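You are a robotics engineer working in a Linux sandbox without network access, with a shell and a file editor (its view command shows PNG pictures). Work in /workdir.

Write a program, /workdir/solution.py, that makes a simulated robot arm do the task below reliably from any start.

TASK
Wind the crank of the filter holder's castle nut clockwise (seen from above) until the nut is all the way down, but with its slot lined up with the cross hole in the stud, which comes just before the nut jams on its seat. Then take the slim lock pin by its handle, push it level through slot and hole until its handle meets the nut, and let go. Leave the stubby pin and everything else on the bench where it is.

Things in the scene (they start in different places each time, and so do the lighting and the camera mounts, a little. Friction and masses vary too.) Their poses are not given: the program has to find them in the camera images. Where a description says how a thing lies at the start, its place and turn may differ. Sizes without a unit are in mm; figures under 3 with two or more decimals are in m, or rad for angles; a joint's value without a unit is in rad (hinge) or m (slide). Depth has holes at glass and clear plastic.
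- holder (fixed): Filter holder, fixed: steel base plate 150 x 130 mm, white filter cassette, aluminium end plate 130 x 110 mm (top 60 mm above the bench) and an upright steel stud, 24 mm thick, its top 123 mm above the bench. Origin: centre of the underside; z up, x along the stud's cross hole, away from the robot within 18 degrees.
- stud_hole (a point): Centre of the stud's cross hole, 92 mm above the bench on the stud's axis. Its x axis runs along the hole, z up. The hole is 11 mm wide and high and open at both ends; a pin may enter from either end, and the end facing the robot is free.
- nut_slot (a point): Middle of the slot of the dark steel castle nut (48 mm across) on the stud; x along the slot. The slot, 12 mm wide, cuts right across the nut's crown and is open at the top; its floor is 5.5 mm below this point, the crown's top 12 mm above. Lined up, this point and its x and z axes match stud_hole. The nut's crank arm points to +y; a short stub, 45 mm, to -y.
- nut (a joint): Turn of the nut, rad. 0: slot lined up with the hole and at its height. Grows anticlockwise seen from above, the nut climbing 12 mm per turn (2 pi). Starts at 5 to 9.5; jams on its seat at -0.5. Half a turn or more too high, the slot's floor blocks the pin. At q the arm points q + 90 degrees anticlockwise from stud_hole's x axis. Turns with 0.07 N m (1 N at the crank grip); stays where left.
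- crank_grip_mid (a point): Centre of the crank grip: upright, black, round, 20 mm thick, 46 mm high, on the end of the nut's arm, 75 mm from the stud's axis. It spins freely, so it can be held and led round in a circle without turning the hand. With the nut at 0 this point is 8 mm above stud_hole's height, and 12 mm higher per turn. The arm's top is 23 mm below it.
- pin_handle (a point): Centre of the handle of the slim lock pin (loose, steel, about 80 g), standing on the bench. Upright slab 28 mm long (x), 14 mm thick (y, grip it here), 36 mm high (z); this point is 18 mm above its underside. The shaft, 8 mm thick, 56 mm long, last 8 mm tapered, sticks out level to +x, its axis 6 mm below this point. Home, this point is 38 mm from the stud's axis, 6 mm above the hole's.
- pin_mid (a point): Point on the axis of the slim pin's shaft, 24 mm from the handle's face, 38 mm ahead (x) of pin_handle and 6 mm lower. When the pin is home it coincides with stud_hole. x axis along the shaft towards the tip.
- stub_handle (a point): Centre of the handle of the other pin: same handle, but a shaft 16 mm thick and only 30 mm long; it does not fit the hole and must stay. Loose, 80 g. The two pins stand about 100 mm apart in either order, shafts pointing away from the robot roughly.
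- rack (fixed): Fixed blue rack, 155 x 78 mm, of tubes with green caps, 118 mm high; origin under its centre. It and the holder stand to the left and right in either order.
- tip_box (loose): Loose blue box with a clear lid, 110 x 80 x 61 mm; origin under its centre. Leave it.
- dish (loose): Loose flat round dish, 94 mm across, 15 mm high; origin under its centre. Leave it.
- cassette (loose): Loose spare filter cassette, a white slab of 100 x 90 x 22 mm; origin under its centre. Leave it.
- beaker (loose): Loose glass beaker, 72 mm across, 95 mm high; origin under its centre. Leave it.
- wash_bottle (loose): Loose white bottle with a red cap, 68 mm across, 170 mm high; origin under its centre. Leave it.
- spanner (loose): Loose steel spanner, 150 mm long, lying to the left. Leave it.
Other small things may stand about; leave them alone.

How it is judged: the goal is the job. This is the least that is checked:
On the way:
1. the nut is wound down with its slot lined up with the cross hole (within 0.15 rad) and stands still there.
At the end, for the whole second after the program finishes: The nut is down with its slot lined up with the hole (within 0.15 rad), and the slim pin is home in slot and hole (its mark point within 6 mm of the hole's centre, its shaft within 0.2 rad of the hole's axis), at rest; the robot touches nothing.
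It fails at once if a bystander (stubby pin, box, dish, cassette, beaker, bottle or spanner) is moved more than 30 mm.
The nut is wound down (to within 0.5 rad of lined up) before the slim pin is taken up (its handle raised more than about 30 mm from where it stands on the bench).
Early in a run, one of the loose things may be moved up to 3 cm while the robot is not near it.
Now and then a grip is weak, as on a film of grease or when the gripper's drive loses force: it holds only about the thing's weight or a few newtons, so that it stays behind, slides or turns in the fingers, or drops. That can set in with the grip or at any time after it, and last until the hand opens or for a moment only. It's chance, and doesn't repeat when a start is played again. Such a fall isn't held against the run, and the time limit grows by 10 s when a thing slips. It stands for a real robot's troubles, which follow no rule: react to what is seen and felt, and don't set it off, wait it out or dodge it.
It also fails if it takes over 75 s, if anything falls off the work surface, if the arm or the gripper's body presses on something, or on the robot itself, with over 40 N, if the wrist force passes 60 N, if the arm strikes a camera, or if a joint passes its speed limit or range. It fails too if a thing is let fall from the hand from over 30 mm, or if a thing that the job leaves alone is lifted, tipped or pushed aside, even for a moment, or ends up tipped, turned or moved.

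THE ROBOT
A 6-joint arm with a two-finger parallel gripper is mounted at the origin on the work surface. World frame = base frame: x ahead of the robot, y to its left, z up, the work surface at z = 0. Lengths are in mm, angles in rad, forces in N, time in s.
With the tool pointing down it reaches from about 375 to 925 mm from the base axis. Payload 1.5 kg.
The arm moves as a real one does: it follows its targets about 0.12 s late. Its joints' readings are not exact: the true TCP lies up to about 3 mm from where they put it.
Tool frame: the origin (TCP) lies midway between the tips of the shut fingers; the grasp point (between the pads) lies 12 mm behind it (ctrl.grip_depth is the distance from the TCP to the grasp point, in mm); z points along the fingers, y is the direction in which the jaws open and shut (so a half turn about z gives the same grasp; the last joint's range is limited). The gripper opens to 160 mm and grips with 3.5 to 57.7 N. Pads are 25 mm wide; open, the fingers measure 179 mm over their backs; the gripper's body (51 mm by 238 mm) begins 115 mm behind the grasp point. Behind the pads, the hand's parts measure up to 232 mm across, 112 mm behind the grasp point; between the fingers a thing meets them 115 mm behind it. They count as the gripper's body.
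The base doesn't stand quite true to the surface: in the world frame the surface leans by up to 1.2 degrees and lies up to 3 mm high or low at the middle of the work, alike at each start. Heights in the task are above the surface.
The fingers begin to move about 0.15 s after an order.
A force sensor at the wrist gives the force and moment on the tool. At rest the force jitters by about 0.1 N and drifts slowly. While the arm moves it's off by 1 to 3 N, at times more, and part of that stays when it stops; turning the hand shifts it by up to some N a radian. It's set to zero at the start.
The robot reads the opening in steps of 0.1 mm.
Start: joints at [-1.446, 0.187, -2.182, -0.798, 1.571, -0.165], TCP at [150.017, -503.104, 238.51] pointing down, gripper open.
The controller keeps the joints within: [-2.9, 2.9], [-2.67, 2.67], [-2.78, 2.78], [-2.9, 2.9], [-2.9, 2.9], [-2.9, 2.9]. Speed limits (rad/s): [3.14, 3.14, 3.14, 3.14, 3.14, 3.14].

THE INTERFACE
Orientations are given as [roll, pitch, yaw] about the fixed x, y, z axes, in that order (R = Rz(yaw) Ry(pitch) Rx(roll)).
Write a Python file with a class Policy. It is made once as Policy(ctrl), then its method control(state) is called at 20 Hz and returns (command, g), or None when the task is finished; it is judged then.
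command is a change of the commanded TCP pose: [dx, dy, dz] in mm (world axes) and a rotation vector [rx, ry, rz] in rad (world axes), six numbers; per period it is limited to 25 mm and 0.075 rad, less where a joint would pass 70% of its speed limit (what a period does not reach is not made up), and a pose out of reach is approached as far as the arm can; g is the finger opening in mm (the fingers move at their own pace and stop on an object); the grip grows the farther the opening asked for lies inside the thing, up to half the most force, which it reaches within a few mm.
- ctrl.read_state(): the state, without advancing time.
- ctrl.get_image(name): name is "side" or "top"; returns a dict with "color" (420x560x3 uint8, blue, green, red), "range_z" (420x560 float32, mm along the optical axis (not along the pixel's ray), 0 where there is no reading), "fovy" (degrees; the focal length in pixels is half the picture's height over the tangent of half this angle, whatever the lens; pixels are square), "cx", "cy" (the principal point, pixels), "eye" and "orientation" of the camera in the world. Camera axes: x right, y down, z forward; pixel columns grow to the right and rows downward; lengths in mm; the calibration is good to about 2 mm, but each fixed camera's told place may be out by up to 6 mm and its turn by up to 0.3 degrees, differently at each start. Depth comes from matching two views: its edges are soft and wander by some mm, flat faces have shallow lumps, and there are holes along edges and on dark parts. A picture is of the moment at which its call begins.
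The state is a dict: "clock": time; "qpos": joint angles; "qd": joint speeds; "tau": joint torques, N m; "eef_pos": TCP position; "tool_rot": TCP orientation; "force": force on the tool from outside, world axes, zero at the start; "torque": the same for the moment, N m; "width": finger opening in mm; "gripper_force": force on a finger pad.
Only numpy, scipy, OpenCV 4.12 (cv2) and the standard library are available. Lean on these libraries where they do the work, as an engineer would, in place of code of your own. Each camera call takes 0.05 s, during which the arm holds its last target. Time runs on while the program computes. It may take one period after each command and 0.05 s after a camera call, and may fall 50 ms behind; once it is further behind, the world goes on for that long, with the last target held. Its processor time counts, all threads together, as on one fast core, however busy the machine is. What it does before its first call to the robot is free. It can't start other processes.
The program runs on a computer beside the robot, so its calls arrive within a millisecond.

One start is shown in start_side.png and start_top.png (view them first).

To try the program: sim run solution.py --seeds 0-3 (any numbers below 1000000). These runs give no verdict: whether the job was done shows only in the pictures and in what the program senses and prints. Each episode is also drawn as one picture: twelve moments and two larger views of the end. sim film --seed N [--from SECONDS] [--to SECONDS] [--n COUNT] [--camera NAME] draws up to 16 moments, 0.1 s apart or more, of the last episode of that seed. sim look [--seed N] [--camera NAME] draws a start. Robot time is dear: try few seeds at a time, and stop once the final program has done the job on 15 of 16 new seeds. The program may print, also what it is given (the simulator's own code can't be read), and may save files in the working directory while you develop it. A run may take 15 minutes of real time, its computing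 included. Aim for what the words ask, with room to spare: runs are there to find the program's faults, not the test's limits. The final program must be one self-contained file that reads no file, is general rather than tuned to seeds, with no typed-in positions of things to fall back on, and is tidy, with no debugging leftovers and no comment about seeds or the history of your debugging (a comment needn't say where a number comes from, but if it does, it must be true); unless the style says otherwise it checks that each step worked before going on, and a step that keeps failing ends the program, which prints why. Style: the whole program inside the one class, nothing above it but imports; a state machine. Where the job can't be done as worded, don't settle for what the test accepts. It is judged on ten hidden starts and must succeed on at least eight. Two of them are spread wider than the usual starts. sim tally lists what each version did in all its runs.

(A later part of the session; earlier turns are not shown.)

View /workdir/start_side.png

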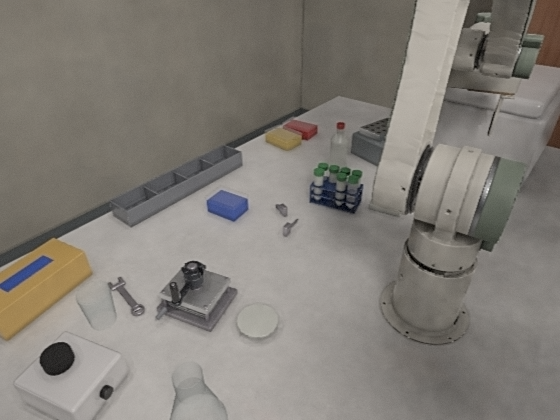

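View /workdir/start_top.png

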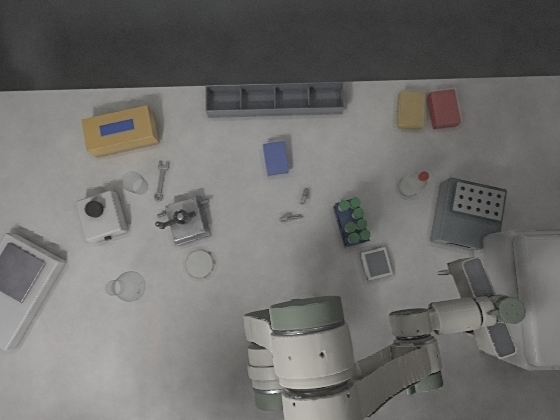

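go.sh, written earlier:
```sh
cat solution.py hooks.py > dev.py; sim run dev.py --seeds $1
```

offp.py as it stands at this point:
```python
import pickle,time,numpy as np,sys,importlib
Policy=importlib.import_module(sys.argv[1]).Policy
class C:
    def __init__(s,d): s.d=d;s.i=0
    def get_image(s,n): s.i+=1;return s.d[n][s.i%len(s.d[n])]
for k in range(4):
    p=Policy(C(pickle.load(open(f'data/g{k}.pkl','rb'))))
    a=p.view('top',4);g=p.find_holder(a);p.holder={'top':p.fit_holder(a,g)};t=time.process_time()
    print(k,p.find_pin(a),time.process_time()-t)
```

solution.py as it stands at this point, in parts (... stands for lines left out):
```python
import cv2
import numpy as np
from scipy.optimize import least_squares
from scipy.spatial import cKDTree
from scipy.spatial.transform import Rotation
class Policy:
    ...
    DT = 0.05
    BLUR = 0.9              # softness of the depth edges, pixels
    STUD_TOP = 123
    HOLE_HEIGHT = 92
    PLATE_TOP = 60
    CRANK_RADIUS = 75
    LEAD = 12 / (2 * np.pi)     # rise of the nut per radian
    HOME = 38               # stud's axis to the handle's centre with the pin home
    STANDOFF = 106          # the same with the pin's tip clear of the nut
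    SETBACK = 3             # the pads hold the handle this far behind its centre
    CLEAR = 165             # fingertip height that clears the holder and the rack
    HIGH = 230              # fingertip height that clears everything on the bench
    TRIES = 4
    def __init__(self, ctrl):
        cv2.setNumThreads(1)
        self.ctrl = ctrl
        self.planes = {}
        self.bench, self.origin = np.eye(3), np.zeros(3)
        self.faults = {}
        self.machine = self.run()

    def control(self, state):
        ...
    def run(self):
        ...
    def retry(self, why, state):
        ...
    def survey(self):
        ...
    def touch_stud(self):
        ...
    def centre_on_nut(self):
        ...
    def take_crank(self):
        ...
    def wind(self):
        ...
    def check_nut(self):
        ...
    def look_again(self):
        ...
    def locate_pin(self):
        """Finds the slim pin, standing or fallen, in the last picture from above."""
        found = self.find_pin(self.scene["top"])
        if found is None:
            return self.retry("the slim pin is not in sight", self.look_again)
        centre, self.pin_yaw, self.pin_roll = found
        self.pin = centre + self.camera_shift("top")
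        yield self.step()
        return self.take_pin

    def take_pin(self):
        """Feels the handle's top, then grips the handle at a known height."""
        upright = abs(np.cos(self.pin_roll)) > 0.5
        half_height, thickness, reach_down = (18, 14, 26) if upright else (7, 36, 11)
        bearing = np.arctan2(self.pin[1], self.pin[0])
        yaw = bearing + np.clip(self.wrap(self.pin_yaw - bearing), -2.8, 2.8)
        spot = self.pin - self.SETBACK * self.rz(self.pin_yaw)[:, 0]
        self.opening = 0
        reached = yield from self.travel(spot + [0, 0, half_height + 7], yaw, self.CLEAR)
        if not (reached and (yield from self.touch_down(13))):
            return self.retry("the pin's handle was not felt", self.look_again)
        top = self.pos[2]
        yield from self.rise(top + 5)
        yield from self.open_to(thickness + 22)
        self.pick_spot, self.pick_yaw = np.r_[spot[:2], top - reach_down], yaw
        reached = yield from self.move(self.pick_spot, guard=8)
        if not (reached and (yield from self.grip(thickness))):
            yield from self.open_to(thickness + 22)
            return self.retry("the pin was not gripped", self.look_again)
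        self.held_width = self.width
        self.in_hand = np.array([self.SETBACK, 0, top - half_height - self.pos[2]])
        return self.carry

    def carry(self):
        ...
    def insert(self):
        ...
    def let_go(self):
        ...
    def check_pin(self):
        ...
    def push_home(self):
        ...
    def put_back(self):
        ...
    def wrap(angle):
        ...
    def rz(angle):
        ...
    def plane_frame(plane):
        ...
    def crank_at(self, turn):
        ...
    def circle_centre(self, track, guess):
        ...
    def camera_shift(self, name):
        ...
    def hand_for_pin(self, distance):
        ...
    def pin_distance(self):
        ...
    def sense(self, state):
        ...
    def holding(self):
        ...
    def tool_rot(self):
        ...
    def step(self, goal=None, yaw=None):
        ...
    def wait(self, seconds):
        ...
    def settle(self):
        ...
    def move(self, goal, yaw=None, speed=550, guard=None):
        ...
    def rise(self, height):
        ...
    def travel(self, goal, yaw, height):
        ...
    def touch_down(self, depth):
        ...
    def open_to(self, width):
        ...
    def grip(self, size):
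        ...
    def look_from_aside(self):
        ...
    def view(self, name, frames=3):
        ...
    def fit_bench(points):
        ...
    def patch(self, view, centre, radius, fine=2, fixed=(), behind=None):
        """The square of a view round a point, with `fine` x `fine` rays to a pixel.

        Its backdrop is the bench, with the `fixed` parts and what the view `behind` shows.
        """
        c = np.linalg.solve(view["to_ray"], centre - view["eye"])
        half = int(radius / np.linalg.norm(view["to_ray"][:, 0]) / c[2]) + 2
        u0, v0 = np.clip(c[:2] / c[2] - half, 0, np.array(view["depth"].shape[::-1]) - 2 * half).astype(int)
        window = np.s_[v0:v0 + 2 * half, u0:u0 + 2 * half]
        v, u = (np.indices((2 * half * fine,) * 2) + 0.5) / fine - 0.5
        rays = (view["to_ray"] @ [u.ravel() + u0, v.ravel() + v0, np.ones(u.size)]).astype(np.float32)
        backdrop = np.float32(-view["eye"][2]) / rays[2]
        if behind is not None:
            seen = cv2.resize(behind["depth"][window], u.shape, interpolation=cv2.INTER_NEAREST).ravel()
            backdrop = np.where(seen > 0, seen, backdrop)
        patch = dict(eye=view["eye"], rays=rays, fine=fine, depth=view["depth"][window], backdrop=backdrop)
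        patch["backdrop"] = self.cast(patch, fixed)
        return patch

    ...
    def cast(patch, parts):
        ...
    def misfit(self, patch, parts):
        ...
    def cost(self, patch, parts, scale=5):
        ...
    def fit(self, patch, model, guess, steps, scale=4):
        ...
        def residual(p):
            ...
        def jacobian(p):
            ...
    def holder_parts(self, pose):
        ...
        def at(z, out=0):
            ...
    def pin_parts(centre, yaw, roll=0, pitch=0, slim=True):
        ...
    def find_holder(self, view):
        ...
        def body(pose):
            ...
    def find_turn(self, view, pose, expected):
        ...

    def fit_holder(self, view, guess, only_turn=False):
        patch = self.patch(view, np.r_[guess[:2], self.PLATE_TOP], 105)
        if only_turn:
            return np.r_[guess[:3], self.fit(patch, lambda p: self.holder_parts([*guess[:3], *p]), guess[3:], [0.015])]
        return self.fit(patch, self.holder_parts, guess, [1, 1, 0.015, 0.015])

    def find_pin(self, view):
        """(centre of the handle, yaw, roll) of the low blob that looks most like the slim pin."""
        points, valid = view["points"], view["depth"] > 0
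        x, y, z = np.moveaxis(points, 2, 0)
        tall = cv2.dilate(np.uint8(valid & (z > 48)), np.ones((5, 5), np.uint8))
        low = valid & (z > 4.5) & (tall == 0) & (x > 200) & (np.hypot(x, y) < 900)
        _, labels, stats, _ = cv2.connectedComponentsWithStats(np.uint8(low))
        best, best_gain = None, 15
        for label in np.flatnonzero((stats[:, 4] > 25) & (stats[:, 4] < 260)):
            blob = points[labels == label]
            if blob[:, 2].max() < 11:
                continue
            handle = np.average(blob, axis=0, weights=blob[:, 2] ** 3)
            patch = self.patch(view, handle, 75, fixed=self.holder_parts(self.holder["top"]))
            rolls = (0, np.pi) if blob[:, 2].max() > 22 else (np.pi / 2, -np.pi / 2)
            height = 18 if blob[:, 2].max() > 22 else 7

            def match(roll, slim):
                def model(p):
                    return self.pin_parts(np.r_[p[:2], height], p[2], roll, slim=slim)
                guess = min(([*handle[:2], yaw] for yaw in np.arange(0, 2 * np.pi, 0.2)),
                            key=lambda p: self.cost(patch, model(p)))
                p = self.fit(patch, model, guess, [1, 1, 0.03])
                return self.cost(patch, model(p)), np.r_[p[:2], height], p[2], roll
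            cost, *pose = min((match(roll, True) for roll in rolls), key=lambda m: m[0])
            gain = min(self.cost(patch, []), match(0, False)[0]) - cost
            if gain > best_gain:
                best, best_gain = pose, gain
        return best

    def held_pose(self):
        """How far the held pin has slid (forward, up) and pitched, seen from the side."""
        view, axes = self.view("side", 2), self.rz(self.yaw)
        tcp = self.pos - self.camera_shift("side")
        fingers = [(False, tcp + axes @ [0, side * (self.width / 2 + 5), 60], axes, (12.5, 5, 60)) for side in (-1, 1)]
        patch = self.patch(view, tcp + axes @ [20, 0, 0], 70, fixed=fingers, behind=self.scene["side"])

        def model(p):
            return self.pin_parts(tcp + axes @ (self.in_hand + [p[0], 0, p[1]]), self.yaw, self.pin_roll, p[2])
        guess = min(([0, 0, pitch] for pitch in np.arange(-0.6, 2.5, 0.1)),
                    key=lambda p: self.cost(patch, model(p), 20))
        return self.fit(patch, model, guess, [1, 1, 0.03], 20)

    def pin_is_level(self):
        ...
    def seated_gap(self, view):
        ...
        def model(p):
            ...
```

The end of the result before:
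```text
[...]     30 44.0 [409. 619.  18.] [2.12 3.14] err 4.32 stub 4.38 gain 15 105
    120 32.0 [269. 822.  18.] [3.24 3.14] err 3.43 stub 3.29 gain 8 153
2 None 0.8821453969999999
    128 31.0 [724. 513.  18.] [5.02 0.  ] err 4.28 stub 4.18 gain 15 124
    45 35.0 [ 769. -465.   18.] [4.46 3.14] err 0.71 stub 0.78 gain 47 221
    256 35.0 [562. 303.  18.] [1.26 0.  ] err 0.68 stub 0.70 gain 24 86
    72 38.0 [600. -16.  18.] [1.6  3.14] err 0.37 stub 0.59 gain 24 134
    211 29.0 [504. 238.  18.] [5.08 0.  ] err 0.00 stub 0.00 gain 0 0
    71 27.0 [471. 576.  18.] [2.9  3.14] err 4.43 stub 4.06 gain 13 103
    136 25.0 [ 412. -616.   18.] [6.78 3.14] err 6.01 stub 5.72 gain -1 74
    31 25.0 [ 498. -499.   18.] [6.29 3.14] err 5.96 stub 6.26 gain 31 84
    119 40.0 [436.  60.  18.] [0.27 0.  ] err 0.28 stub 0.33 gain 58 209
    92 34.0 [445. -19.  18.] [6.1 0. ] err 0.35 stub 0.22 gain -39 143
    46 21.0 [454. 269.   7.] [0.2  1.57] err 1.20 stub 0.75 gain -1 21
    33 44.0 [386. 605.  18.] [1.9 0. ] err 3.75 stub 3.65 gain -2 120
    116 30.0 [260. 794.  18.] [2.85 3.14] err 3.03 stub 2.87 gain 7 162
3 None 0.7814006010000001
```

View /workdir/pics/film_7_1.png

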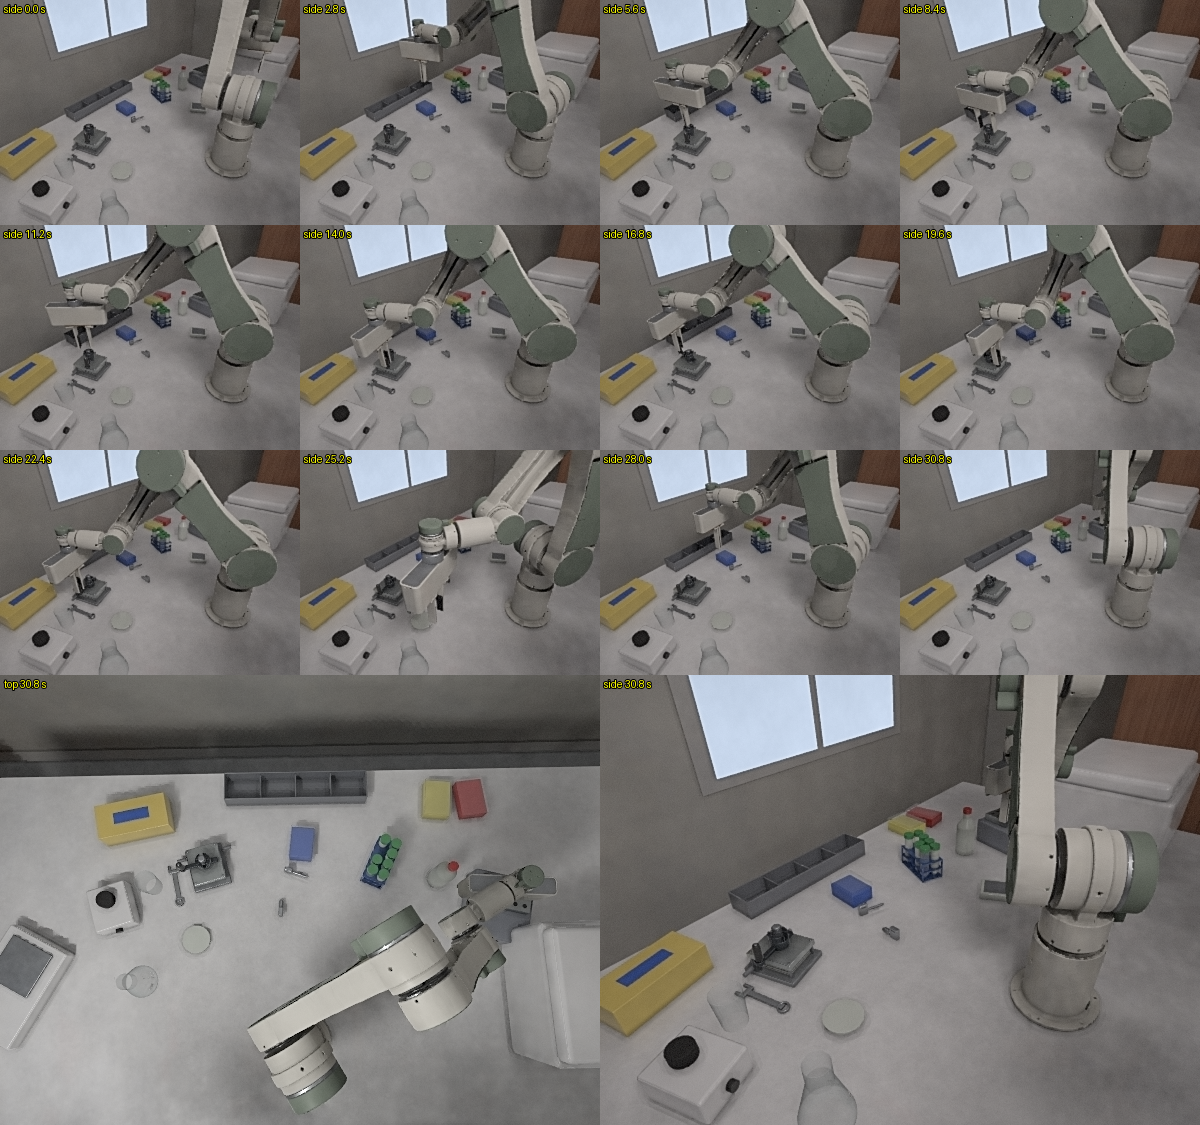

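```bash
cd /workdir; python3 - <<'E'
s=open('solution.py').read()
a=s.index('    def find_pin(');b=s.index('    def held_pose(')
s=s[:a]+'''    def match_pin(self, patch, spot, roll, slim=True):
        """Fits a pin whose handle is near `spot`: (cost, relative error, centre, yaw, roll)."""
        def model(p):
            return self.pin_parts(np.r_[p[:2], spot[2]], p[2], roll, slim=slim)
        guess = min(([*spot[:2], yaw] for yaw in np.arange(0, 2 * np.pi, 0.2)),
                    key=lambda p: self.cost(patch, model(p)))
        p = self.fit(patch, model, guess, [1, 1, 0.03])
        misfit = self.misfit(patch, model(p))
        shape = self.misfit(patch, []) - misfit
        near = cv2.dilate(np.uint8(shape > 1.5).reshape(patch["depth"].shape), np.ones((3, 3))).ravel() > 0
        error = np.linalg.norm(misfit[near]) / np.linalg.norm(shape) if near.sum() > 40 else np.inf
        return self.cost(patch, model(p)), error, np.r_[p[:2], spot[2]], p[2], roll

    @staticmethod
    def blobs(mask):
        """Masks of the connected pieces of `mask` that are about a pin's size."""
        _, labels, stats, _ = cv2.connectedComponentsWithStats(np.uint8(mask))
        areas = stats[:, cv2.CC_STAT_AREA]
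        return [labels == label for label in np.flatnonzero((areas > 12) & (areas < 260))]

    def find_standing_pin(self, view):
        """(centre of the handle, yaw, roll) of the slim pin where it stands on the bench."""
        x, y, z = np.moveaxis(view["points"], 2, 0)
        valid = view["depth"] > 0
        clear = cv2.morphologyEx(np.uint8(~valid), cv2.MORPH_OPEN, np.ones((5, 5)))
        beside_tall = cv2.dilate(clear | (valid & (z > 48)), np.ones((5, 5))) > 0
        matches = []
        for blob in self.blobs(valid & (z > 21) & ~beside_tall & (x > 200) & (np.hypot(x, y) < 900)):
            spot = np.r_[view["points"][blob].mean(0)[:2], 18]
            patch = self.patch(view, spot, 75, fixed=self.holder_parts(self.holder["top"]))
            slim = self.match_pin(patch, spot, 0)
            if slim[1] < 0.5 and slim[0] < self.match_pin(patch, spot, 0, slim=False)[0] - 20:
                matches.append(slim)
        return min(matches, key=lambda match: match[1])[2:] if matches else None

    def without_pin(self, view, pose):
        """A copy of a view with the standing pin painted out."""
        patch = self.patch(view, pose[0], 85)
        shape = self.misfit(patch, []) - self.misfit(patch, self.pin_parts(*pose))
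        depth = view["depth"].copy()
        covered = cv2.dilate(np.uint8(shape > 1).reshape(patch["depth"].shape), np.ones((3, 3)))
        depth[patch["window"]] += covered * self.misfit(patch, []).reshape(covered.shape)
        return dict(view, depth=depth)

    def find_moved_pin(self, view):
        """(centre of the handle, yaw, roll) of the pin among what is new since it was first seen."""
        before, z = self.bare["depth"], view["points"][..., 2]
        valid = view["depth"] > 0
        nearer = cv2.GaussianBlur(np.where(valid & (before > 0), before - view["depth"], 0), (0, 0), 0.7)
        matches = []
        for blob in self.blobs((nearer > 6) & (z < 110)):
            core = blob & (nearer > 0.7 * nearer[blob].max())
            x, y, top = view["points"][core].mean(0)
            on_plate = top > self.PLATE_TOP + 5
            floor = self.PLATE_TOP if on_plate else 0
            rolls, half_height = ((0, np.pi), 18) if top - floor > 22 else ((np.pi / 2, -np.pi / 2), 7)
            spot = np.array([x, y, floor + half_height])
            patch = self.patch(view, spot, 75, behind=self.bare)
            matches.append(min((self.match_pin(patch, spot, roll) for roll in rolls), key=lambda match: match[0]))
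        best = min(matches, key=lambda match: match[1], default=None)
        return best[2:] if best and best[1] < 0.7 else None

'''+s[b:]
s=s.replace('''        found = self.find_pin(self.scene["top"])
        if found is None:
            return self.retry("the slim pin is not in sight", self.look_again)
''','''        view = self.scene["top"]
        found = self.find_moved_pin(view) if self.bare else self.find_standing_pin(view)
        if found is None:
            return self.retry("the slim pin is not in sight", self.look_again)
        self.bare = self.bare or self.without_pin(view, found)
''')
s=s.replace('''        self.faults = {}
''','''        self.faults = {}
        self.bare = None        # the view from above without the slim pin
''')
s=s.replace('''        patch = dict(eye=view["eye"], rays=rays, fine=fine, depth=view["depth"][window], backdrop=backdrop)''','''        patch = dict(eye=view["eye"], rays=rays, fine=fine, window=window,
                     depth=view["depth"][window], backdrop=backdrop)''')
s=s.replace("-2.8, 2.8)","-2.84, 2.84)")
open('solution.py','w').write(s)
E
sed -i 's/print(k,p.find_pin(a),time.process_time()-t)/f=p.find_standing_pin(a);print(k,f,time.process_time()-t);p.bare=p.without_pin(a,f);p.ctrl.d["top"]=p.ctrl.d["top"][5:]+p.ctrl.d["top"][:1];print(p.find_moved_pin(p.view("top",2)),time.process_time()-t)/' offp.py
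OMP_NUM_THREADS=1 python3 offp.py solution && sh go.sh 0-2
```

```text
0 (array([584.50922597, -18.70101783,  18.        ]), np.float64(5.259023436809543), 0) 0.24854354099999998
(array([584.27687728, -18.13406852,  18.        ]), np.float64(5.27546191797295), 0) 1.279852323
1 (array([544.61673172,  52.567376  ,  18.        ]), np.float64(4.345151655092187), 0) 0.2527693550000001
(array([544.23719369,  51.69759904,  18.        ]), np.float64(4.333131260110286), 0) 1.348228806
2 (array([480.12717254, -29.77186786,  18.        ]), np.float64(2.9973195242452344), 0) 0.2571815780000004
(array([480.86476676, -29.12636006,  18.        ]), np.float64(3.009719369291209), 0) 1.2249934030000005
3 (array([436.5318818 ,  59.66897645,  18.        ]), np.float64(0.27497625666579484), 0) 0.2734302510000006
(array([436.49767011,  59.71535449,  18.        ]), np.float64(0.27915166065019026), 0) 1.319567954
seed 0: ran (41.85 s, 0.3 s of it while the program computed)
  peaks (forces smoothed over 0.04 s; joint_speed as a share of its limit): {'wrist_N': 17.65, 'joint_speed': 0.52}
  printed:
    The nut is down and the pin is home.
    r2 >survey@0 [ 4.41087e+02 -2.40671e+02 -3.00000e-01  7.47000e+00] [ 4.33349e+02 -2.42456e+02 -2.84000e-01  7.40500e+00] >touch_stud@0 >centre_on_nut@5 stud [ 437.7 -241.7    1.3] turn 7.438 >take_crank@8 >wind@12 stud [ 437.6 -241.9    1.3] turn -0.004 >check_nut@20 stud [ 437.6 -241.9    1.3] turn -0.016 >locate_pin@22 [581.9 -37.2  19.3] 5.29 0.00 >take_pin@22 [3.  0.  8.1] [580.3 -34.7  11.4] 13.9 >carry@29 held [-3.77  3.   -0.65] >insert@32 held [ 0.  0. -0.] held [-0.19 -0.23 -0.18] dist 36.8 [ 1.2  0.2 -1.5] >let_go@38 >check_pin@39 gap 3.184075720172889
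seed 1: ran (46.58 s, 0.33 s of it while the program computed)
  peaks (forces smoothed over 0.04 s; joint_speed as a share of its limit): {'wrist_N': 18.63, 'joint_speed': 0.4}
  printed:
    The nut is down and the pin is home.
    r3 >survey@0 [5.8676e+02 3.2036e+02 2.7300e-01 6.8190e+00] [5.90984e+02 3.05575e+02 2.48000e-01 6.82400e+00] >touch_stud@0 >centre_on_nut@7 stud [588.7 312.9   3. ] turn 6.822 >take_crank@10 >wind@14 stud [589.3 310.9   3. ] turn -0.004 >check_nut@22 stud [589.3 310.9   3. ] turn -0.016 >locate_pin@25 [569.3  31.7  21. ] 4.40 0.00 >take_pin@25 [3.  0.  8.3] [570.2  34.5  14. ] 13.9 >carry@32 held [ 4.35 -0.16  0.08] >insert@37 held [ 0.  0. -0.] held [ 0.  0. -0.] dist 37.6 [ 0.4 -0.1 -1.5] >let_go@42 >check_pin@43 gap -2.69952922196893
seed 2: ran (57.53 s, 3.13 s of it while the program computed)
  peaks (forces smoothed over 0.04 s; joint_speed as a share of its limit): {'wrist_N': 20.88, 'joint_speed': 0.48}
  printed:
    30.4 s: the pin's handle was not felt; trying again.
    39.1 s: the pin's handle was not felt; trying again.
    47.5 s: the pin's handle was not felt; trying again.
    Giving up: the pin's handle was not felt.
    r4 >survey@0 [ 5.13730e+02 -2.30579e+02 -2.56000e-01  8.08000e+00] [ 5.14718e+02 -2.29701e+02 -2.09000e-01  8.03600e+00] >touch_stud@0 >centre_on_nut@5 stud [ 507.4 -228.5    1.3] turn 8.058 >take_crank@8 >wind@12 stud [ 506.8 -231.4    1.3] turn -0.013 >check_nut@21 stud [ 506.8 -231.4    1.3] turn -0.007 >locate_pin@23 [487.8 -19.8  19.3] 3.00 0.00 >take_pin@23 >look_again@30 >locate_pin@33 [488.2 -20.5  19.3] 3.01 0.00 >take_pin@34 >look_again@39 >locate_pin@41 [487.5 -20.6  19.3] 2.99 0.00 >take_pin@42 >look_again@48 >locate_pin@50 [487.7 -20.9  19.3] 2.99 0.00 >take_pin@51
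seed 0 drawn, picture: /workdir/pics/film_10_0.png
seed 1 drawn, picture: /workdir/pics/film_10_1.png
seed 2 drawn, picture: /workdir/pics/film_10_2.png
3 run
```

View /workdir/pics/film_10_0.png

```bash
cd /workdir; cat > lg.py <<'E'
import pickle,sys,numpy as np
L,V=pickle.load(open(f'data/r{sys.argv[1]}.pkl','rb'));a,b,n=float(sys.argv[2]),float(sys.argv[3]),int(sys.argv[4])
for t,r in L[::n]:
    if a<=r[0]<=b: print(t[:8],'%.2f | g %.1f %.1f %.1f | p %.1f %.1f %.1f | F %.1f %.1f %.1f | o %.0f w %.1f s %.0f y %.2f'%tuple(r[:14]), r[14:].round(2) if len(sys.argv)>5 else '')
E
python3 lg.py 4 23 31 5 q; python3 lg.py 2 25 40 3; python3 lg.py 2 11 20 6
```

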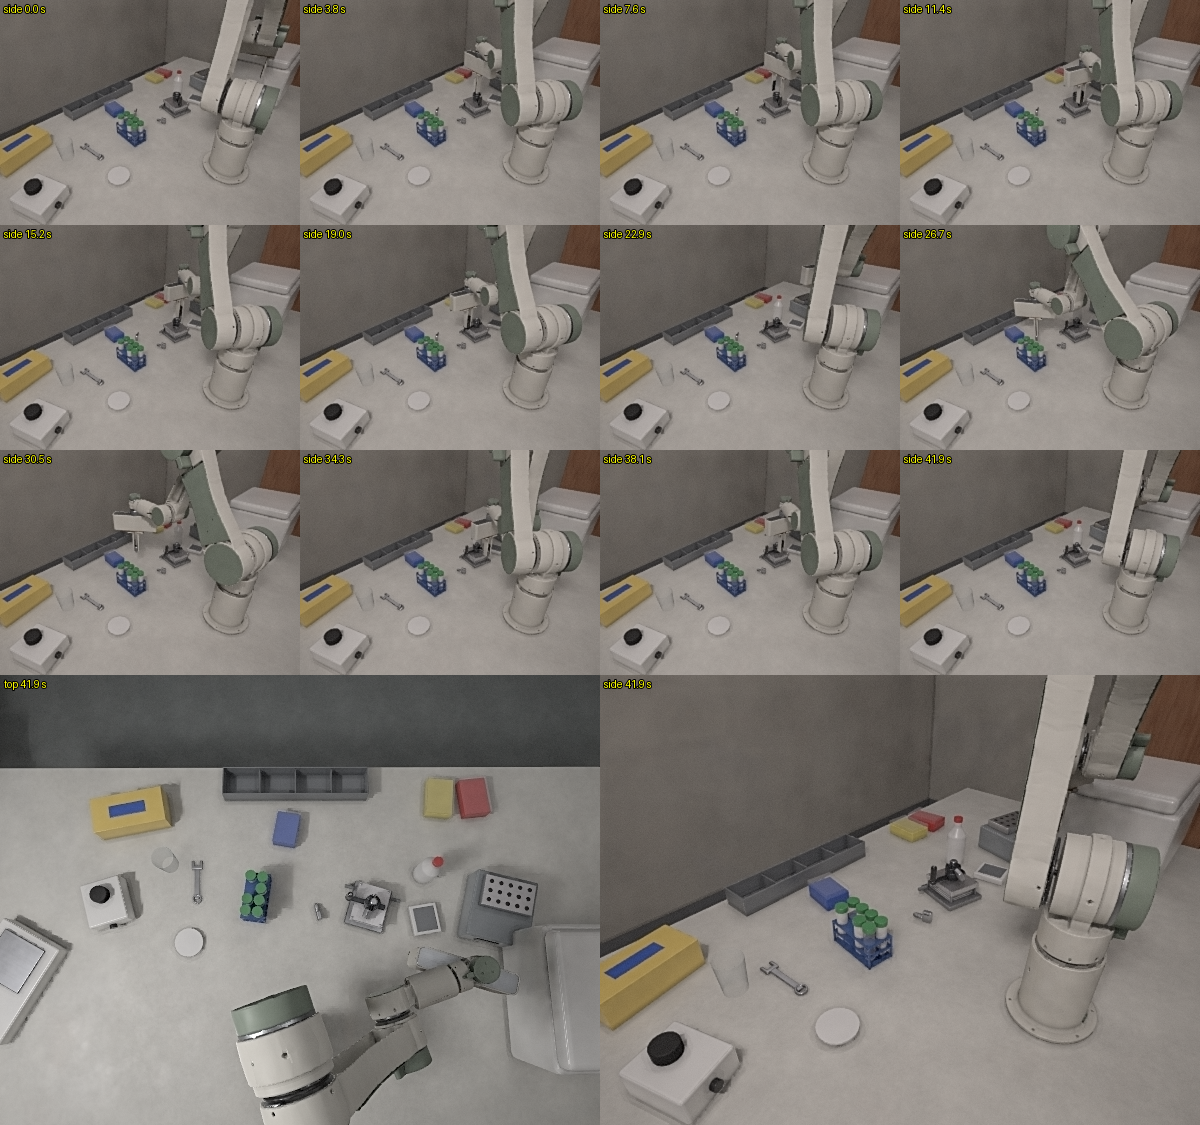

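```text
take_pin 23.50 | g 254.4 -371.6 229.5 | p 251.5 -372.7 229.4 | F -0.5 -0.0 0.6 | o 0 w 44.0 s 0 y -0.21 [-1.18  0.04 -2.41 -0.89  1.58 -0.95]
take_pin 23.75 | g 266.6 -364.7 227.3 | p 257.8 -369.1 228.2 | F 0.2 0.4 0.6 | o 0 w 4.3 s 0 y -0.11 [-1.16  0.05 -2.41 -0.89  1.58 -0.98]
take_pin 24.00 | g 287.1 -351.8 223.6 | p 273.3 -360.2 225.6 | F -0.5 -0.5 -0.1 | o 0 w 0.5 s 0 y 0.07 [-1.12  0.06 -2.41 -0.91  1.58 -1.07]
take_pin 24.25 | g 314.0 -332.3 218.6 | p 296.4 -345.1 221.4 | F -0.3 -0.4 -0.2 | o 0 w 0.5 s 0 y 0.30 [-1.06  0.08 -2.41 -0.92  1.58 -1.2 ]
take_pin 24.50 | g 345.0 -305.9 212.5 | p 325.1 -323.2 215.9 | F -0.3 -0.7 0.5 | o 0 w 0.5 s 0 y 0.59 [-0.98  0.1  -2.41 -0.95  1.58 -1.38]
take_pin 24.75 | g 377.3 -272.7 205.6 | p 356.8 -294.3 209.4 | F -0.6 0.1 -0.7 | o 0 w 0.5 s 0 y 0.91 [-0.88  0.13 -2.41 -0.97  1.58 -1.58]
take_pin 25.00 | g 407.9 -233.8 198.2 | p 388.9 -258.9 202.3 | F -0.0 1.5 -0.2 | o 0 w 0.5 s 0 y 1.25 [-0.78  0.16 -2.4  -1.    1.58 -1.81]
take_pin 25.25 | g 434.6 -191.2 190.9 | p 418.4 -218.3 194.9 | F -0.0 -0.3 -0.9 | o 0 w 0.5 s 0 y 1.59 [-0.67  0.19 -2.4  -1.02  1.58 -2.04]
take_pin 25.50 | g 455.9 -147.7 183.9 | p 443.3 -175.0 187.5 | F -1.3 0.2 0.5 | o 0 w 0.5 s 0 y 1.92 [-0.56  0.23 -2.39 -1.05  1.58 -2.27]
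take_pin 25.75 | g 471.3 -106.6 177.6 | p 462.5 -132.0 180.7 | F 0.1 -0.4 0.6 | o 0 w 0.5 s 0 y 2.21 [-0.46  0.25 -2.39 -1.07  1.58 -2.49]
take_pin 26.00 | g 481.4 -70.9 172.3 | p 475.9 -92.4 174.6 | F -0.2 -0.2 0.2 | o 0 w 0.5 s 0 y 2.46 [-0.37  0.28 -2.38 -1.09  1.58 -2.68]
take_pin 26.25 | g 487.2 -43.4 168.3 | p 484.3 -59.4 169.7 | F -1.1 -0.4 -0.0 | o 0 w 0.5 s 0 y 2.64 [-0.3   0.3  -2.38 -1.11  1.58 -2.83]
take_pin 26.50 | g 490.0 -26.1 165.8 | p 491.5 -24.3 166.3 | F -0.7 0.5 0.1 | o 0 w 0.5 s 0 y 2.76 [-0.22  0.32 -2.37 -1.12  1.57 -2.9 ]
take_pin 26.75 | g 490.8 -20.2 165.0 | p 496.1 4.8 164.6 | F -0.5 0.2 0.2 | o 0 w 0.5 s 0 y 2.80 [-0.15  0.33 -2.36 -1.12  1.55 -2.9 ]
take_pin 27.00 | g 490.8 -20.2 156.9 | p 497.1 9.5 164.8 | F -1.2 -0.3 -0.2 | o 0 w 0.5 s 0 y 2.80 [-0.14  0.33 -2.36 -1.12  1.55 -2.9 ]
take_pin 27.25 | g 490.8 -20.2 115.1 | p 499.2 9.4 146.2 | F -0.4 0.0 0.3 | o 0 w 0.5 s 0 y 2.80 [-0.14  0.4  -2.37 -1.2   1.55 -2.9 ]
take_pin 27.50 | g 490.8 -20.2 65.9 | p 498.6 9.7 96.5 | F -0.2 -0.0 -0.0 | o 0 w 0.5 s 0 y 2.80 [-0.14  0.56 -2.4  -1.39  1.55 -2.9 ]
take_pin 27.75 | g 490.8 -20.2 44.3 | p 496.9 10.2 52.0 | F -0.6 0.3 -0.7 | o 0 w 0.5 s 0 y 2.80 [-0.14  0.71 -2.4  -1.54  1.55 -2.9 ]
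take_pin 28.00 | g 490.8 -20.2 44.3 | p 497.9 10.2 44.1 | F 0.1 0.0 0.2 | o 0 w 0.5 s 0 y 2.80 [-0.14  0.74 -2.4  -1.57  1.55 -2.9 ]
take_pin 28.25 | g 490.8 -20.2 44.3 | p 497.8 10.1 45.3 | F 0.8 -2.3 -0.1 | o 0 w 0.5 s 0 y 2.80 [-0.14  0.74 -2.4  -1.58  1.55 -2.9 ]
take_pin 28.50 | g 490.8 -20.2 44.3 | p 493.0 15.7 44.2 | F -0.3 -0.3 0.2 | o 0 w 0.5 s 0 y 2.80 [-0.13  0.74 -2.41 -1.59  1.55 -2.9 ]
take_pin 28.75 | g 490.8 -20.2 44.3 | p 492.1 24.5 43.9 | F -0.3 0.1 0.1 | o 0 w 0.5 s 0 y 2.80 [-0.12  0.74 -2.42 -1.59  1.56 -2.9 ]
take_pin 29.00 | g 490.8 -20.2 44.3 | p 491.4 28.8 44.0 | F -0.7 -0.4 -0.3 | o 0 w 0.5 s 0 y 2.80 [-0.11  0.75 -2.42 -1.6   1.56 -2.9 ]
take_pin 29.25 | g 490.8 -20.2 41.8 | p 491.7 28.9 43.6 | F -0.7 -0.4 0.2 | o 0 w 0.5 s 0 y 2.80 [-0.11  0.75 -2.42 -1.6   1.56 -2.9 ]
take_pin 29.50 | g 490.8 -20.2 39.3 | p 491.0 29.0 40.6 | F -0.5 -0.1 0.4 | o 0 w 0.5 s 0 y 2.80 [-0.11  0.76 -2.42 -1.61  1.56 -2.9 ]
take_pin 29.75 | g 490.8 -20.2 36.8 | p 491.5 29.0 38.2 | F -0.8 -0.1 0.1 | o 0 w 0.5 s 0 y 2.80 [-0.11  0.77 -2.42 -1.62  1.56 -2.9 ]
take_pin 30.00 | g 490.8 -20.2 34.3 | p 491.6 29.0 35.8 | F -0.9 -0.4 0.3 | o 0 w 0.5 s 0 y 2.80 [-0.11  0.77 -2.42 -1.62  1.56 -2.9 ]
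take_pin 30.25 | g 490.8 -20.2 31.8 | p 491.7 29.0 33.3 | F -0.7 0.1 0.2 | o 0 w 0.5 s 0 y 2.80 [-0.11  0.78 -2.41 -1.63  1.56 -2.9 ]
look_aga 30.50 | g 490.8 -20.2 44.2 | p 491.4 29.0 30.9 | F -0.7 -0.2 -0.9 | o 0 w 0.5 s 0 y 2.80 [-0.11  0.79 -2.41 -1.64  1.56 -2.9 ]
look_aga 30.75 | g 490.8 -20.2 110.4 | p 490.1 28.8 61.8 | F -0.6 -0.2 -1.0 | o 0 w 0.5 s 0 y 2.80 [-0.11  0.68 -2.42 -1.52  1.56 -2.9 ]
look_aga 31.00 | g 490.8 -20.2 176.6 | p 491.0 28.6 137.4 | F -0.6 -0.3 0.9 | o 0 w 0.5 s 0 y 2.80 [-0.11  0.42 -2.4  -1.25  1.56 -2.9 ]
take_pin 25.10 | g 580.3 -34.7 44.3 | p 579.3 -34.6 51.5 | F -0.6 0.2 -1.0 | o 0 w 0.5 s 0 y -0.99 
take_pin 25.25 | g 580.3 -34.7 44.3 | p 578.7 -34.4 42.3 | F -0.5 -0.3 -0.9 | o 0 w 0.5 s 0 y -0.99 
take_pin 25.40 | g 580.3 -34.7 44.3 | p 580.4 -34.7 44.1 | F -0.5 0.0 -0.2 | o 0 w 0.5 s 0 y -0.99 
take_pin 25.55 | g 580.3 -34.7 44.3 | p 580.7 -34.8 44.6 | F -0.6 -0.1 0.1 | o 0 w 0.5 s 0 y -0.99 
take_pin 25.70 | g 580.3 -34.7 44.3 | p 579.6 -34.6 43.9 | F -0.7 0.0 0.2 | o 0 w 0.5 s 0 y -0.99 
take_pin 25.85 | g 580.3 -34.7 44.3 | p 579.6 -34.7 43.8 | F -0.5 0.1 0.3 | o 0 w 0.5 s 0 y -0.99 
take_pin 26.00 | g 580.3 -34.7 44.3 | p 580.0 -34.8 43.9 | F -0.4 0.1 0.4 | o 0 w 0.5 s 0 y -0.99 
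take_pin 26.15 | g 580.3 -34.7 43.3 | p 580.1 -34.8 43.9 | F -0.5 -0.0 0.3 | o 0 w 0.5 s 0 y -0.99 
take_pin 26.30 | g 580.3 -34.7 41.8 | p 580.1 -34.6 43.6 | F -0.3 0.2 -0.0 | o 0 w 0.5 s 0 y -0.99 
take_pin 26.45 | g 580.3 -34.7 40.3 | p 580.0 -34.5 41.8 | F -0.5 -0.1 0.0 | o 0 w 0.5 s 0 y -0.99 
take_pin 26.60 | g 580.3 -34.7 38.8 | p 580.0 -34.4 40.0 | F -0.7 -0.0 0.0 | o 0 w 0.5 s 0 y -0.99 
take_pin 26.75 | g 580.3 -34.7 37.3 | p 580.0 -34.4 38.5 | F -0.4 -0.1 -0.1 | o 0 w 0.5 s 0 y -0.99 
take_pin 26.90 | g 580.3 -34.7 37.2 | p 580.4 -34.4 37.4 | F -2.6 0.5 4.7 | o 0 w 0.5 s 2 y -0.99 
take_pin 27.05 | g 580.3 -34.7 42.4 | p 580.7 -34.3 37.4 | F -2.5 0.8 4.6 | o 0 w 0.5 s 2 y -0.99 
take_pin 27.20 | g 580.3 -34.7 42.4 | p 581.2 -34.5 41.7 | F -0.4 0.2 1.0 | o 36 w 0.5 s 0 y -0.99 
take_pin 27.35 | g 580.3 -34.7 42.4 | p 580.6 -34.4 42.1 | F -0.3 0.3 -0.5 | o 36 w 13.0 s 0 y -0.99 
take_pin 27.50 | g 580.3 -34.7 41.2 | p 580.2 -34.4 42.0 | F -0.2 0.4 -0.0 | o 36 w 34.2 s 0 y -0.99 
take_pin 27.65 | g 580.3 -34.7 26.9 | p 580.7 -34.4 41.5 | F -0.5 0.1 1.2 | o 36 w 35.9 s 0 y -0.99 
take_pin 27.80 | g 580.3 -34.7 12.5 | p 580.1 -34.3 28.0 | F -0.2 0.6 0.4 | o 36 w 36.0 s 0 y -0.99 
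take_pin 27.95 | g 580.3 -34.7 11.4 | p 577.6 -33.7 10.6 | F -0.7 -0.4 -1.3 | o 36 w 36.0 s 0 y -0.99 
take_pin 28.10 | g 580.3 -34.7 11.4 | p 579.6 -34.0 10.0 | F 0.1 0.1 0.8 | o 36 w 36.0 s 0 y -0.99 
take_pin 28.25 | g 580.3 -34.7 11.4 | p 580.4 -34.2 11.1 | F -0.4 0.2 -0.2 | o 32 w 36.0 s 0 y -0.99 
take_pin 28.40 | g 580.2 -34.7 11.4 | p 580.5 -34.2 11.3 | F -0.5 0.3 0.0 | o 27 w 33.7 s 0 y -0.99 
take_pin 28.55 | g 580.2 -34.8 11.4 | p 580.5 -34.2 11.3 | F -0.3 0.3 -0.2 | o 22 w 29.3 s 0 y -0.99 
take_pin 28.70 | g 580.2 -34.8 11.4 | p 580.4 -34.5 11.3 | F -0.3 0.2 -0.0 | o 18 w 24.9 s 0 y -0.99 
take_pin 28.85 | g 580.2 -34.8 11.4 | p 580.4 -34.5 11.3 | F -0.2 0.4 -0.1 | o 14 w 20.3 s 0 y -0.99 
take_pin 29.00 | g 580.2 -34.8 11.4 | p 580.2 -34.5 11.2 | F -0.2 0.3 0.0 | o 9 w 15.8 s 0 y -0.99 
take_pin 29.15 | g 580.2 -34.8 11.4 | p 580.2 -34.4 11.3 | F -0.1 0.1 -0.0 | o 4 w 13.9 s 29 y -0.99 
carry 29.30 | g 580.2 -34.8 12.8 | p 580.2 -34.4 11.3 | F 0.2 0.2 -0.1 | o 4 w 13.9 s 29 y -0.99 
carry 29.45 | g 580.2 -34.8 32.1 | p 578.8 -34.3 11.6 | F -0.4 0.1 -2.2 | o 4 w 13.9 s 29 y -0.99 
carry 29.60 | g 580.2 -34.8 59.0 | p 577.9 -34.2 28.4 | F -0.9 0.5 -2.5 | o 4 w 13.9 s 29 y -0.99 
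carry 29.75 | g 580.2 -34.8 71.4 | p 580.4 -34.8 57.3 | F -0.7 1.0 0.3 | o 4 w 13.9 s 29 y -0.99 
carry 29.90 | g 580.2 -34.8 71.4 | p 581.8 -35.1 73.0 | F -0.1 0.5 0.6 | o 4 w 13.9 s 29 y -0.99 
carry 30.15 | g 580.2 -34.8 76.6 | p 578.8 -34.7 69.9 | F -0.6 -0.0 -0.9 | o 4 w 13.9 s 29 y -0.99 
carry 30.30 | g 580.2 -34.8 100.5 | p 576.4 -34.3 72.4 | F -0.4 -0.0 -3.4 | o 4 w 13.9 s 29 y -0.99 
carry 30.45 | g 580.2 -34.8 130.3 | p 577.8 -34.5 96.2 | F -0.5 0.0 -1.9 | o 4 w 13.9 s 29 y -0.99 
carry 30.60 | g 580.2 -34.8 148.7 | p 579.4 -34.7 127.6 | F -0.2 -0.2 -0.2 | o 4 w 13.9 s 29 y -0.99 
carry 30.75 | g 576.7 -39.6 150.0 | p 580.9 -34.8 148.9 | F -1.1 0.5 0.9 | o 4 w 13.9 s 29 y -0.98 
carry 30.90 | g 558.4 -62.8 150.0 | p 576.7 -37.8 149.7 | F 0.9 1.9 -0.8 | o 4 w 13.9 s 29 y -0.92 
carry 31.05 | g 525.3 -98.7 150.0 | p 558.5 -59.3 147.9 | F 0.5 1.6 -1.3 | o 4 w 13.9 s 29 y -0.82 
carry 31.20 | g 480.6 -137.6 150.0 | p 527.0 -94.9 148.4 | F 0.2 0.6 -0.5 | o 4 w 13.9 s 29 y -0.69 
carry 31.35 | g 431.0 -170.6 150.0 | p 483.4 -134.3 148.9 | F -0.1 -0.4 -0.8 | o 4 w 13.9 s 29 y -0.55 
carry 31.50 | g 385.0 -193.2 150.0 | p 434.2 -168.1 149.3 | F -2.0 -0.2 -0.4 | o 4 w 13.9 s 29 y -0.43 
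carry 31.65 | g 350.9 -205.6 150.0 | p 388.0 -191.5 149.6 | F -1.5 -0.4 -0.8 | o 4 w 13.9 s 29 y -0.34 
carry 31.80 | g 334.3 -210.3 150.0 | p 353.0 -204.5 149.7 | F -1.9 -0.7 -0.9 | o 4 w 13.9 s 29 y -0.29 
carry 31.95 | g 333.2 -210.6 150.0 | p 335.1 -209.7 149.8 | F -3.1 -0.5 -1.0 | o 4 w 13.9 s 29 y -0.29 
carry 32.10 | g 333.2 -210.6 137.9 | p 333.9 -211.0 150.4 | F -1.5 -0.1 -0.7 | o 4 w 13.9 s 29 y -0.29 
carry 32.25 | g 333.2 -210.6 111.5 | p 336.2 -212.9 141.8 | F -0.6 -0.1 0.2 | o 4 w 13.9 s 29 y -0.29 
carry 32.40 | g 333.2 -210.6 92.6 | p 335.2 -211.9 114.7 | F -1.2 0.1 -1.0 | o 4 w 13.9 s 29 y -0.29 
insert 32.55 | g 333.2 -210.6 91.2 | p 333.1 -209.9 91.8 | F -1.3 -0.2 -2.7 | o 4 w 13.9 s 29 y -0.29 
insert 32.70 | g 333.2 -210.6 91.2 | p 334.0 -210.6 90.1 | F -0.8 -0.1 -0.2 | o 4 w 13.9 s 29 y -0.29 
insert 32.85 | g 333.2 -210.6 91.2 | p 334.1 -211.0 91.7 | F -1.7 -0.3 -0.6 | o 4 w 13.9 s 29 y -0.29 
insert 33.00 | g 333.2 -210.6 91.2 | p 333.6 -210.8 91.6 | F -1.4 -0.2 -0.5 | o 4 w 13.9 s 29 y -0.29 
insert 33.15 | g 333.2 -210.6 91.2 | p 333.1 -210.9 91.5 | F -1.0 0.0 -0.6 | o 4 w 13.9 s 29 y -0.29 
insert 33.40 | g 335.5 -211.3 91.2 | p 332.3 -210.4 90.5 | F -1.1 -0.2 -0.6 | o 4 w 13.9 s 29 y -0.29 
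insert 33.55 | g 337.7 -211.9 91.2 | p 333.7 -210.2 89.8 | F -1.3 -0.3 -1.1 | o 4 w 13.9 s 29 y -0.29 
insert 33.70 | g 340.0 -212.6 91.2 | p 336.4 -211.1 90.0 | F -1.0 -0.1 -0.7 | o 4 w 13.9 s 29 y -0.29 
insert 33.85 | g 342.3 -213.3 91.2 | p 338.9 -211.8 90.2 | F -1.1 -0.6 -0.6 | o 4 w 13.9 s 29 y -0.29 
insert 34.00 | g 344.6 -214.0 91.2 | p 341.3 -212.6 90.3 | F -1.1 -0.5 -0.7 | o 4 w 13.9 s 29 y -0.29 
insert 34.15 | g 346.9 -214.7 91.2 | p 343.6 -213.3 90.3 | F -1.0 -0.2 -0.7 | o 4 w 13.9 s 29 y -0.29 
insert 34.30 | g 349.1 -215.4 91.2 | p 345.8 -214.0 90.3 | F -1.2 -0.2 -0.9 | o 4 w 13.9 s 29 y -0.29 
insert 34.45 | g 351.4 -216.1 91.2 | p 348.1 -214.7 90.3 | F -1.4 -0.4 -0.8 | o 4 w 13.9 s 29 y -0.29 
insert 34.60 | g 353.7 -216.7 91.2 | p 350.4 -215.4 90.3 | F -1.3 -0.3 -0.7 | o 4 w 13.9 s 29 y -0.29 
insert 34.75 | g 355.9 -217.4 91.2 | p 352.6 -216.1 90.3 | F -1.1 -0.1 -0.6 | o 4 w 13.9 s 29 y -0.29 
insert 34.90 | g 358.2 -218.1 91.2 | p 354.9 -216.7 90.3 | F -1.6 -0.2 -0.9 | o 4 w 13.9 s 29 y -0.29 
insert 35.05 | g 360.5 -218.8 91.2 | p 357.2 -217.4 90.3 | F -1.2 -0.2 -1.1 | o 4 w 13.9 s 29 y -0.29 
insert 35.20 | g 362.7 -219.4 91.2 | p 359.4 -218.1 90.3 | F -1.5 -0.1 -0.9 | o 4 w 13.9 s 29 y -0.29 
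insert 35.35 | g 364.9 -220.1 91.2 | p 361.7 -218.8 90.3 | F -1.2 -0.3 -0.4 | o 4 w 13.9 s 29 y -0.29 
insert 35.50 | g 367.2 -220.8 91.2 | p 363.9 -219.4 90.3 | F -1.3 -0.5 -0.6 | o 4 w 13.9 s 29 y -0.29 
insert 35.65 | g 369.4 -221.5 91.2 | p 366.2 -220.1 90.3 | F -1.2 -0.2 -1.0 | o 4 w 13.9 s 29 y -0.29 
insert 35.80 | g 372.2 -222.3 91.2 | p 368.4 -220.8 90.3 | F -1.4 -0.3 -0.9 | o 4 w 13.9 s 29 y -0.29 
insert 35.95 | g 376.0 -223.4 91.2 | p 371.0 -221.5 90.2 | F -1.3 0.2 -0.6 | o 4 w 13.9 s 29 y -0.29 
insert 36.10 | g 380.0 -224.6 91.2 | p 375.0 -222.8 90.4 | F -1.2 -0.3 -0.6 | o 4 w 13.9 s 29 y -0.29 
insert 36.25 | g 383.9 -225.8 91.2 | p 378.9 -224.0 90.4 | F -1.3 -0.1 -0.9 | o 4 w 13.9 s 29 y -0.29 
insert 36.40 | g 387.8 -227.0 91.2 | p 382.9 -225.2 90.6 | F -1.3 0.1 -1.2 | o 4 w 13.9 s 29 y -0.29 
insert 36.55 | g 391.8 -228.2 91.2 | p 386.9 -226.4 90.8 | F -0.9 -0.3 -0.6 | o 4 w 13.9 s 29 y -0.29 
insert 36.70 | g 394.0 -228.8 91.2 | p 390.7 -227.5 90.6 | F -1.2 -0.2 -0.7 | o 4 w 13.9 s 29 y -0.29 
insert 36.85 | g 396.2 -229.5 91.2 | p 393.0 -228.2 90.4 | F -1.4 -0.2 -0.5 | o 4 w 13.9 s 29 y -0.29 
insert 37.00 | g 398.5 -230.2 91.2 | p 395.2 -228.8 90.3 | F -1.0 -0.2 -0.8 | o 4 w 13.9 s 29 y -0.29 
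insert 37.15 | g 400.8 -230.9 91.2 | p 397.5 -229.5 90.3 | F -1.4 -0.3 -0.5 | o 4 w 13.9 s 29 y -0.29 
insert 37.30 | g 402.9 -231.5 91.2 | p 399.4 -230.2 90.1 | F -3.2 0.2 0.1 | o 4 w 13.9 s 29 y -0.29 
insert 37.45 | g 402.4 -231.2 92.3 | p 399.5 -230.3 89.8 | F -13.0 5.4 12.0 | o 4 w 13.9 s 29 y -0.29 
let_go 37.70 | g 399.2 -230.2 89.7 | p 399.5 -230.2 90.0 | F -7.0 0.9 1.7 | o 4 w 13.9 s 29 y -0.29 
let_go 37.85 | g 399.2 -230.2 89.7 | p 399.4 -230.2 89.7 | F -4.3 -0.3 4.7 | o 4 w 13.9 s 29 y -0.29 
let_go 38.00 | g 399.2 -230.2 89.7 | p 399.4 -230.2 89.6 | F -3.7 -0.1 4.9 | o 38 w 13.9 s 29 y -0.29 
let_go 38.15 | g 399.2 -230.2 89.7 | p 399.5 -229.2 89.1 | F -1.0 -0.3 0.0 | o 38 w 18.3 s 0 y -0.29 
let_go 38.30 | g 399.1 -230.2 90.9 | p 399.0 -229.0 88.8 | F -0.9 -0.2 -0.2 | o 38 w 36.5 s 0 y -0.29 
let_go 38.45 | g 397.2 -229.6 106.2 | p 397.8 -228.4 89.0 | F -0.7 -0.1 -1.4 | o 38 w 37.9 s 0 y -0.29 
let_go 38.60 | g 395.0 -228.9 125.0 | p 395.5 -227.7 102.5 | F -1.4 -0.4 -1.1 | o 38 w 37.9 s 0 y -0.29 
check_pi 38.75 | g 394.4 -228.8 131.2 | p 394.2 -227.5 122.8 | F -1.0 0.1 0.6 | o 38 w 37.9 s 0 y -0.29 
check_pi 38.90 | g 394.4 -228.8 150.5 | p 392.8 -227.2 130.5 | F -1.0 -0.5 -0.5 | o 38 w 37.9 s 0 y -0.29 
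check_pi 39.05 | g 394.4 -228.8 177.6 | p 390.8 -225.7 144.8 | F -1.2 0.1 -1.0 | o 38 w 37.9 s 0 y -0.29 
check_pi 39.20 | g 394.4 -228.8 190.0 | p 392.5 -227.3 173.5 | F -1.9 0.2 0.1 | o 38 w 37.9 s 0 y -0.29 
check_pi 39.35 | g 387.4 -239.9 192.2 | p 393.7 -228.4 189.5 | F -1.1 0.7 1.5 | o 38 w 37.9 s 0 y -0.29 
check_pi 39.50 | g 366.2 -269.6 198.2 | p 385.2 -236.6 189.0 | F -1.0 1.5 -0.9 | o 38 w 37.9 s 0 y -0.29 
check_pi 39.65 | g 332.1 -308.7 206.9 | p 365.5 -265.1 194.4 | F 0.2 1.0 -0.3 | o 38 w 37.9 s 0 y -0.29 
check_pi 39.80 | g 290.8 -346.1 216.2 | p 332.7 -303.7 203.0 | F -1.8 -0.8 -1.0 | o 38 w 37.9 s 0 y -0.29 
check_pi 39.95 | g 252.1 -373.8 224.1 | p 292.0 -341.5 212.5 | F -1.3 -0.5 -0.1 | o 38 w 37.9 s 0 y -0.29 
take_cra 11.20 | g 380.7 -193.0 105.5 | p 380.3 -192.8 105.2 | F -1.2 -0.2 -0.2 | o 20 w 26.8 s 0 y -0.29 
take_cra 11.50 | g 380.6 -193.1 105.5 | p 380.1 -193.1 105.1 | F -1.6 -0.9 -0.5 | o 11 w 19.2 s 29 y -0.29 
wind 11.80 | g 382.1 -191.5 105.4 | p 380.1 -193.1 105.1 | F -1.4 -0.8 -0.2 | o 10 w 19.2 s 29 y -0.29 
wind 12.10 | g 393.0 -181.8 105.1 | p 385.0 -187.9 104.9 | F -1.9 -1.6 0.1 | o 10 w 19.2 s 29 y -0.29 
wind 12.40 | g 415.3 -170.4 104.6 | p 402.2 -175.4 104.3 | F -2.6 -1.1 -0.1 | o 10 w 19.2 s 29 y -0.29 
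wind 12.70 | g 440.8 -167.1 104.0 | p 426.6 -167.5 103.7 | F -2.3 -2.0 0.3 | o 10 w 19.2 s 29 y -0.29 
wind 13.00 | g 466.0 -172.7 103.5 | p 452.1 -168.4 103.0 | F -2.5 -1.5 0.7 | o 10 w 19.2 s 29 y -0.29 
wind 13.30 | g 487.8 -186.4 103.0 | p 476.0 -177.8 102.4 | F -2.6 -0.9 0.1 | o 10 w 19.2 s 29 y -0.29 
wind 13.60 | g 503.5 -206.9 102.5 | p 495.2 -194.4 101.8 | F -4.0 -0.8 -0.1 | o 10 w 19.2 s 29 y -0.29 
wind 13.90 | g 511.5 -231.4 101.9 | p 507.8 -216.9 101.4 | F -3.2 0.4 -0.4 | o 10 w 19.2 s 29 y -0.29 
wind 14.20 | g 510.8 -257.1 101.1 | p 512.1 -242.6 100.9 | F -0.8 1.2 -1.9 | o 10 w 19.2 s 29 y -0.29 
wind 14.50 | g 501.7 -281.2 100.2 | p 507.2 -268.5 100.3 | F -0.0 1.2 -1.4 | o 10 w 19.2 s 29 y -0.29 
wind 14.80 | g 484.8 -300.6 99.5 | p 494.1 -290.8 99.2 | F -1.9 1.7 0.6 | o 10 w 19.2 s 29 y -0.29 
wind 15.10 | g 462.2 -313.0 99.0 | p 474.2 -307.1 98.7 | F -0.7 1.6 -0.2 | o 10 w 19.2 s 29 y -0.29 
wind 15.40 | g 436.8 -317.1 98.1 | p 449.9 -315.8 98.2 | F -0.1 0.5 -1.5 | o 10 w 19.2 s 29 y -0.29 
wind 15.70 | g 411.4 -312.4 97.3 | p 424.3 -315.7 97.5 | F 0.3 0.8 -1.5 | o 10 w 19.2 s 29 y -0.29 
wind 16.00 | g 389.2 -299.2 96.4 | p 400.3 -307.1 96.8 | F 0.5 0.2 -1.2 | o 10 w 19.2 s 29 y -0.29 
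wind 16.30 | g 372.7 -279.4 95.6 | p 380.5 -290.9 96.1 | F 0.5 -1.0 -1.3 | o 10 w 19.2 s 29 y -0.29 
wind 16.60 | g 364.0 -255.1 94.9 | p 367.3 -269.0 95.3 | F 0.2 -1.0 -0.2 | o 10 w 19.2 s 29 y -0.29 
wind 16.90 | g 363.8 -229.3 94.4 | p 362.3 -243.4 94.6 | F -0.4 -1.5 -0.2 | o 10 w 19.2 s 29 y -0.29 
wind 17.20 | g 372.2 -205.0 93.8 | p 366.3 -217.6 93.8 | F -2.2 -1.5 0.4 | o 10 w 19.2 s 29 y -0.29 
wind 17.50 | g 388.3 -185.0 93.2 | p 378.7 -194.8 93.4 | F -0.5 -2.5 -1.3 | o 10 w 19.2 s 29 y -0.29 
wind 17.80 | g 407.8 -172.8 92.5 | p 397.1 -178.3 92.5 | F -0.9 -2.5 0.6 | o 10 w 19.2 s 29 y -0.29 
wind 18.10 | g 426.1 -167.7 92.2 | p 416.1 -169.8 91.9 | F -1.9 -3.2 0.7 | o 10 w 19.2 s 29 y -0.29 
wind 18.40 | g 440.9 -167.1 92.0 | p 432.7 -166.9 91.5 | F -1.9 -3.0 1.0 | o 10 w 19.2 s 29 y -0.29 
wind 18.70 | g 451.5 -168.5 91.9 | p 445.5 -167.3 91.2 | F -2.3 -3.0 0.4 | o 10 w 19.2 s 29 y -0.29 
wind 19.00 | g 457.8 -170.2 91.8 | p 454.2 -168.8 91.1 | F -2.8 -2.9 -0.0 | o 10 w 19.2 s 29 y -0.29 
wind 19.30 | g 459.6 -171.0 91.8 | p 458.5 -170.0 91.1 | F -2.9 -1.7 -0.6 | o 10 w 19.2 s 29 y -0.29 
wind 19.60 | g 459.5 -171.1 91.7 | p 459.0 -170.2 91.1 | F -2.5 -1.1 -0.9 | o 10 w 19.2 s 29 y -0.29 
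check_nu 19.90 | g 459.5 -171.1 91.7 | p 459.8 -170.1 91.5 | F -1.4 0.1 0.1 | o 44 w 31.8 s 0 y -0.29
```

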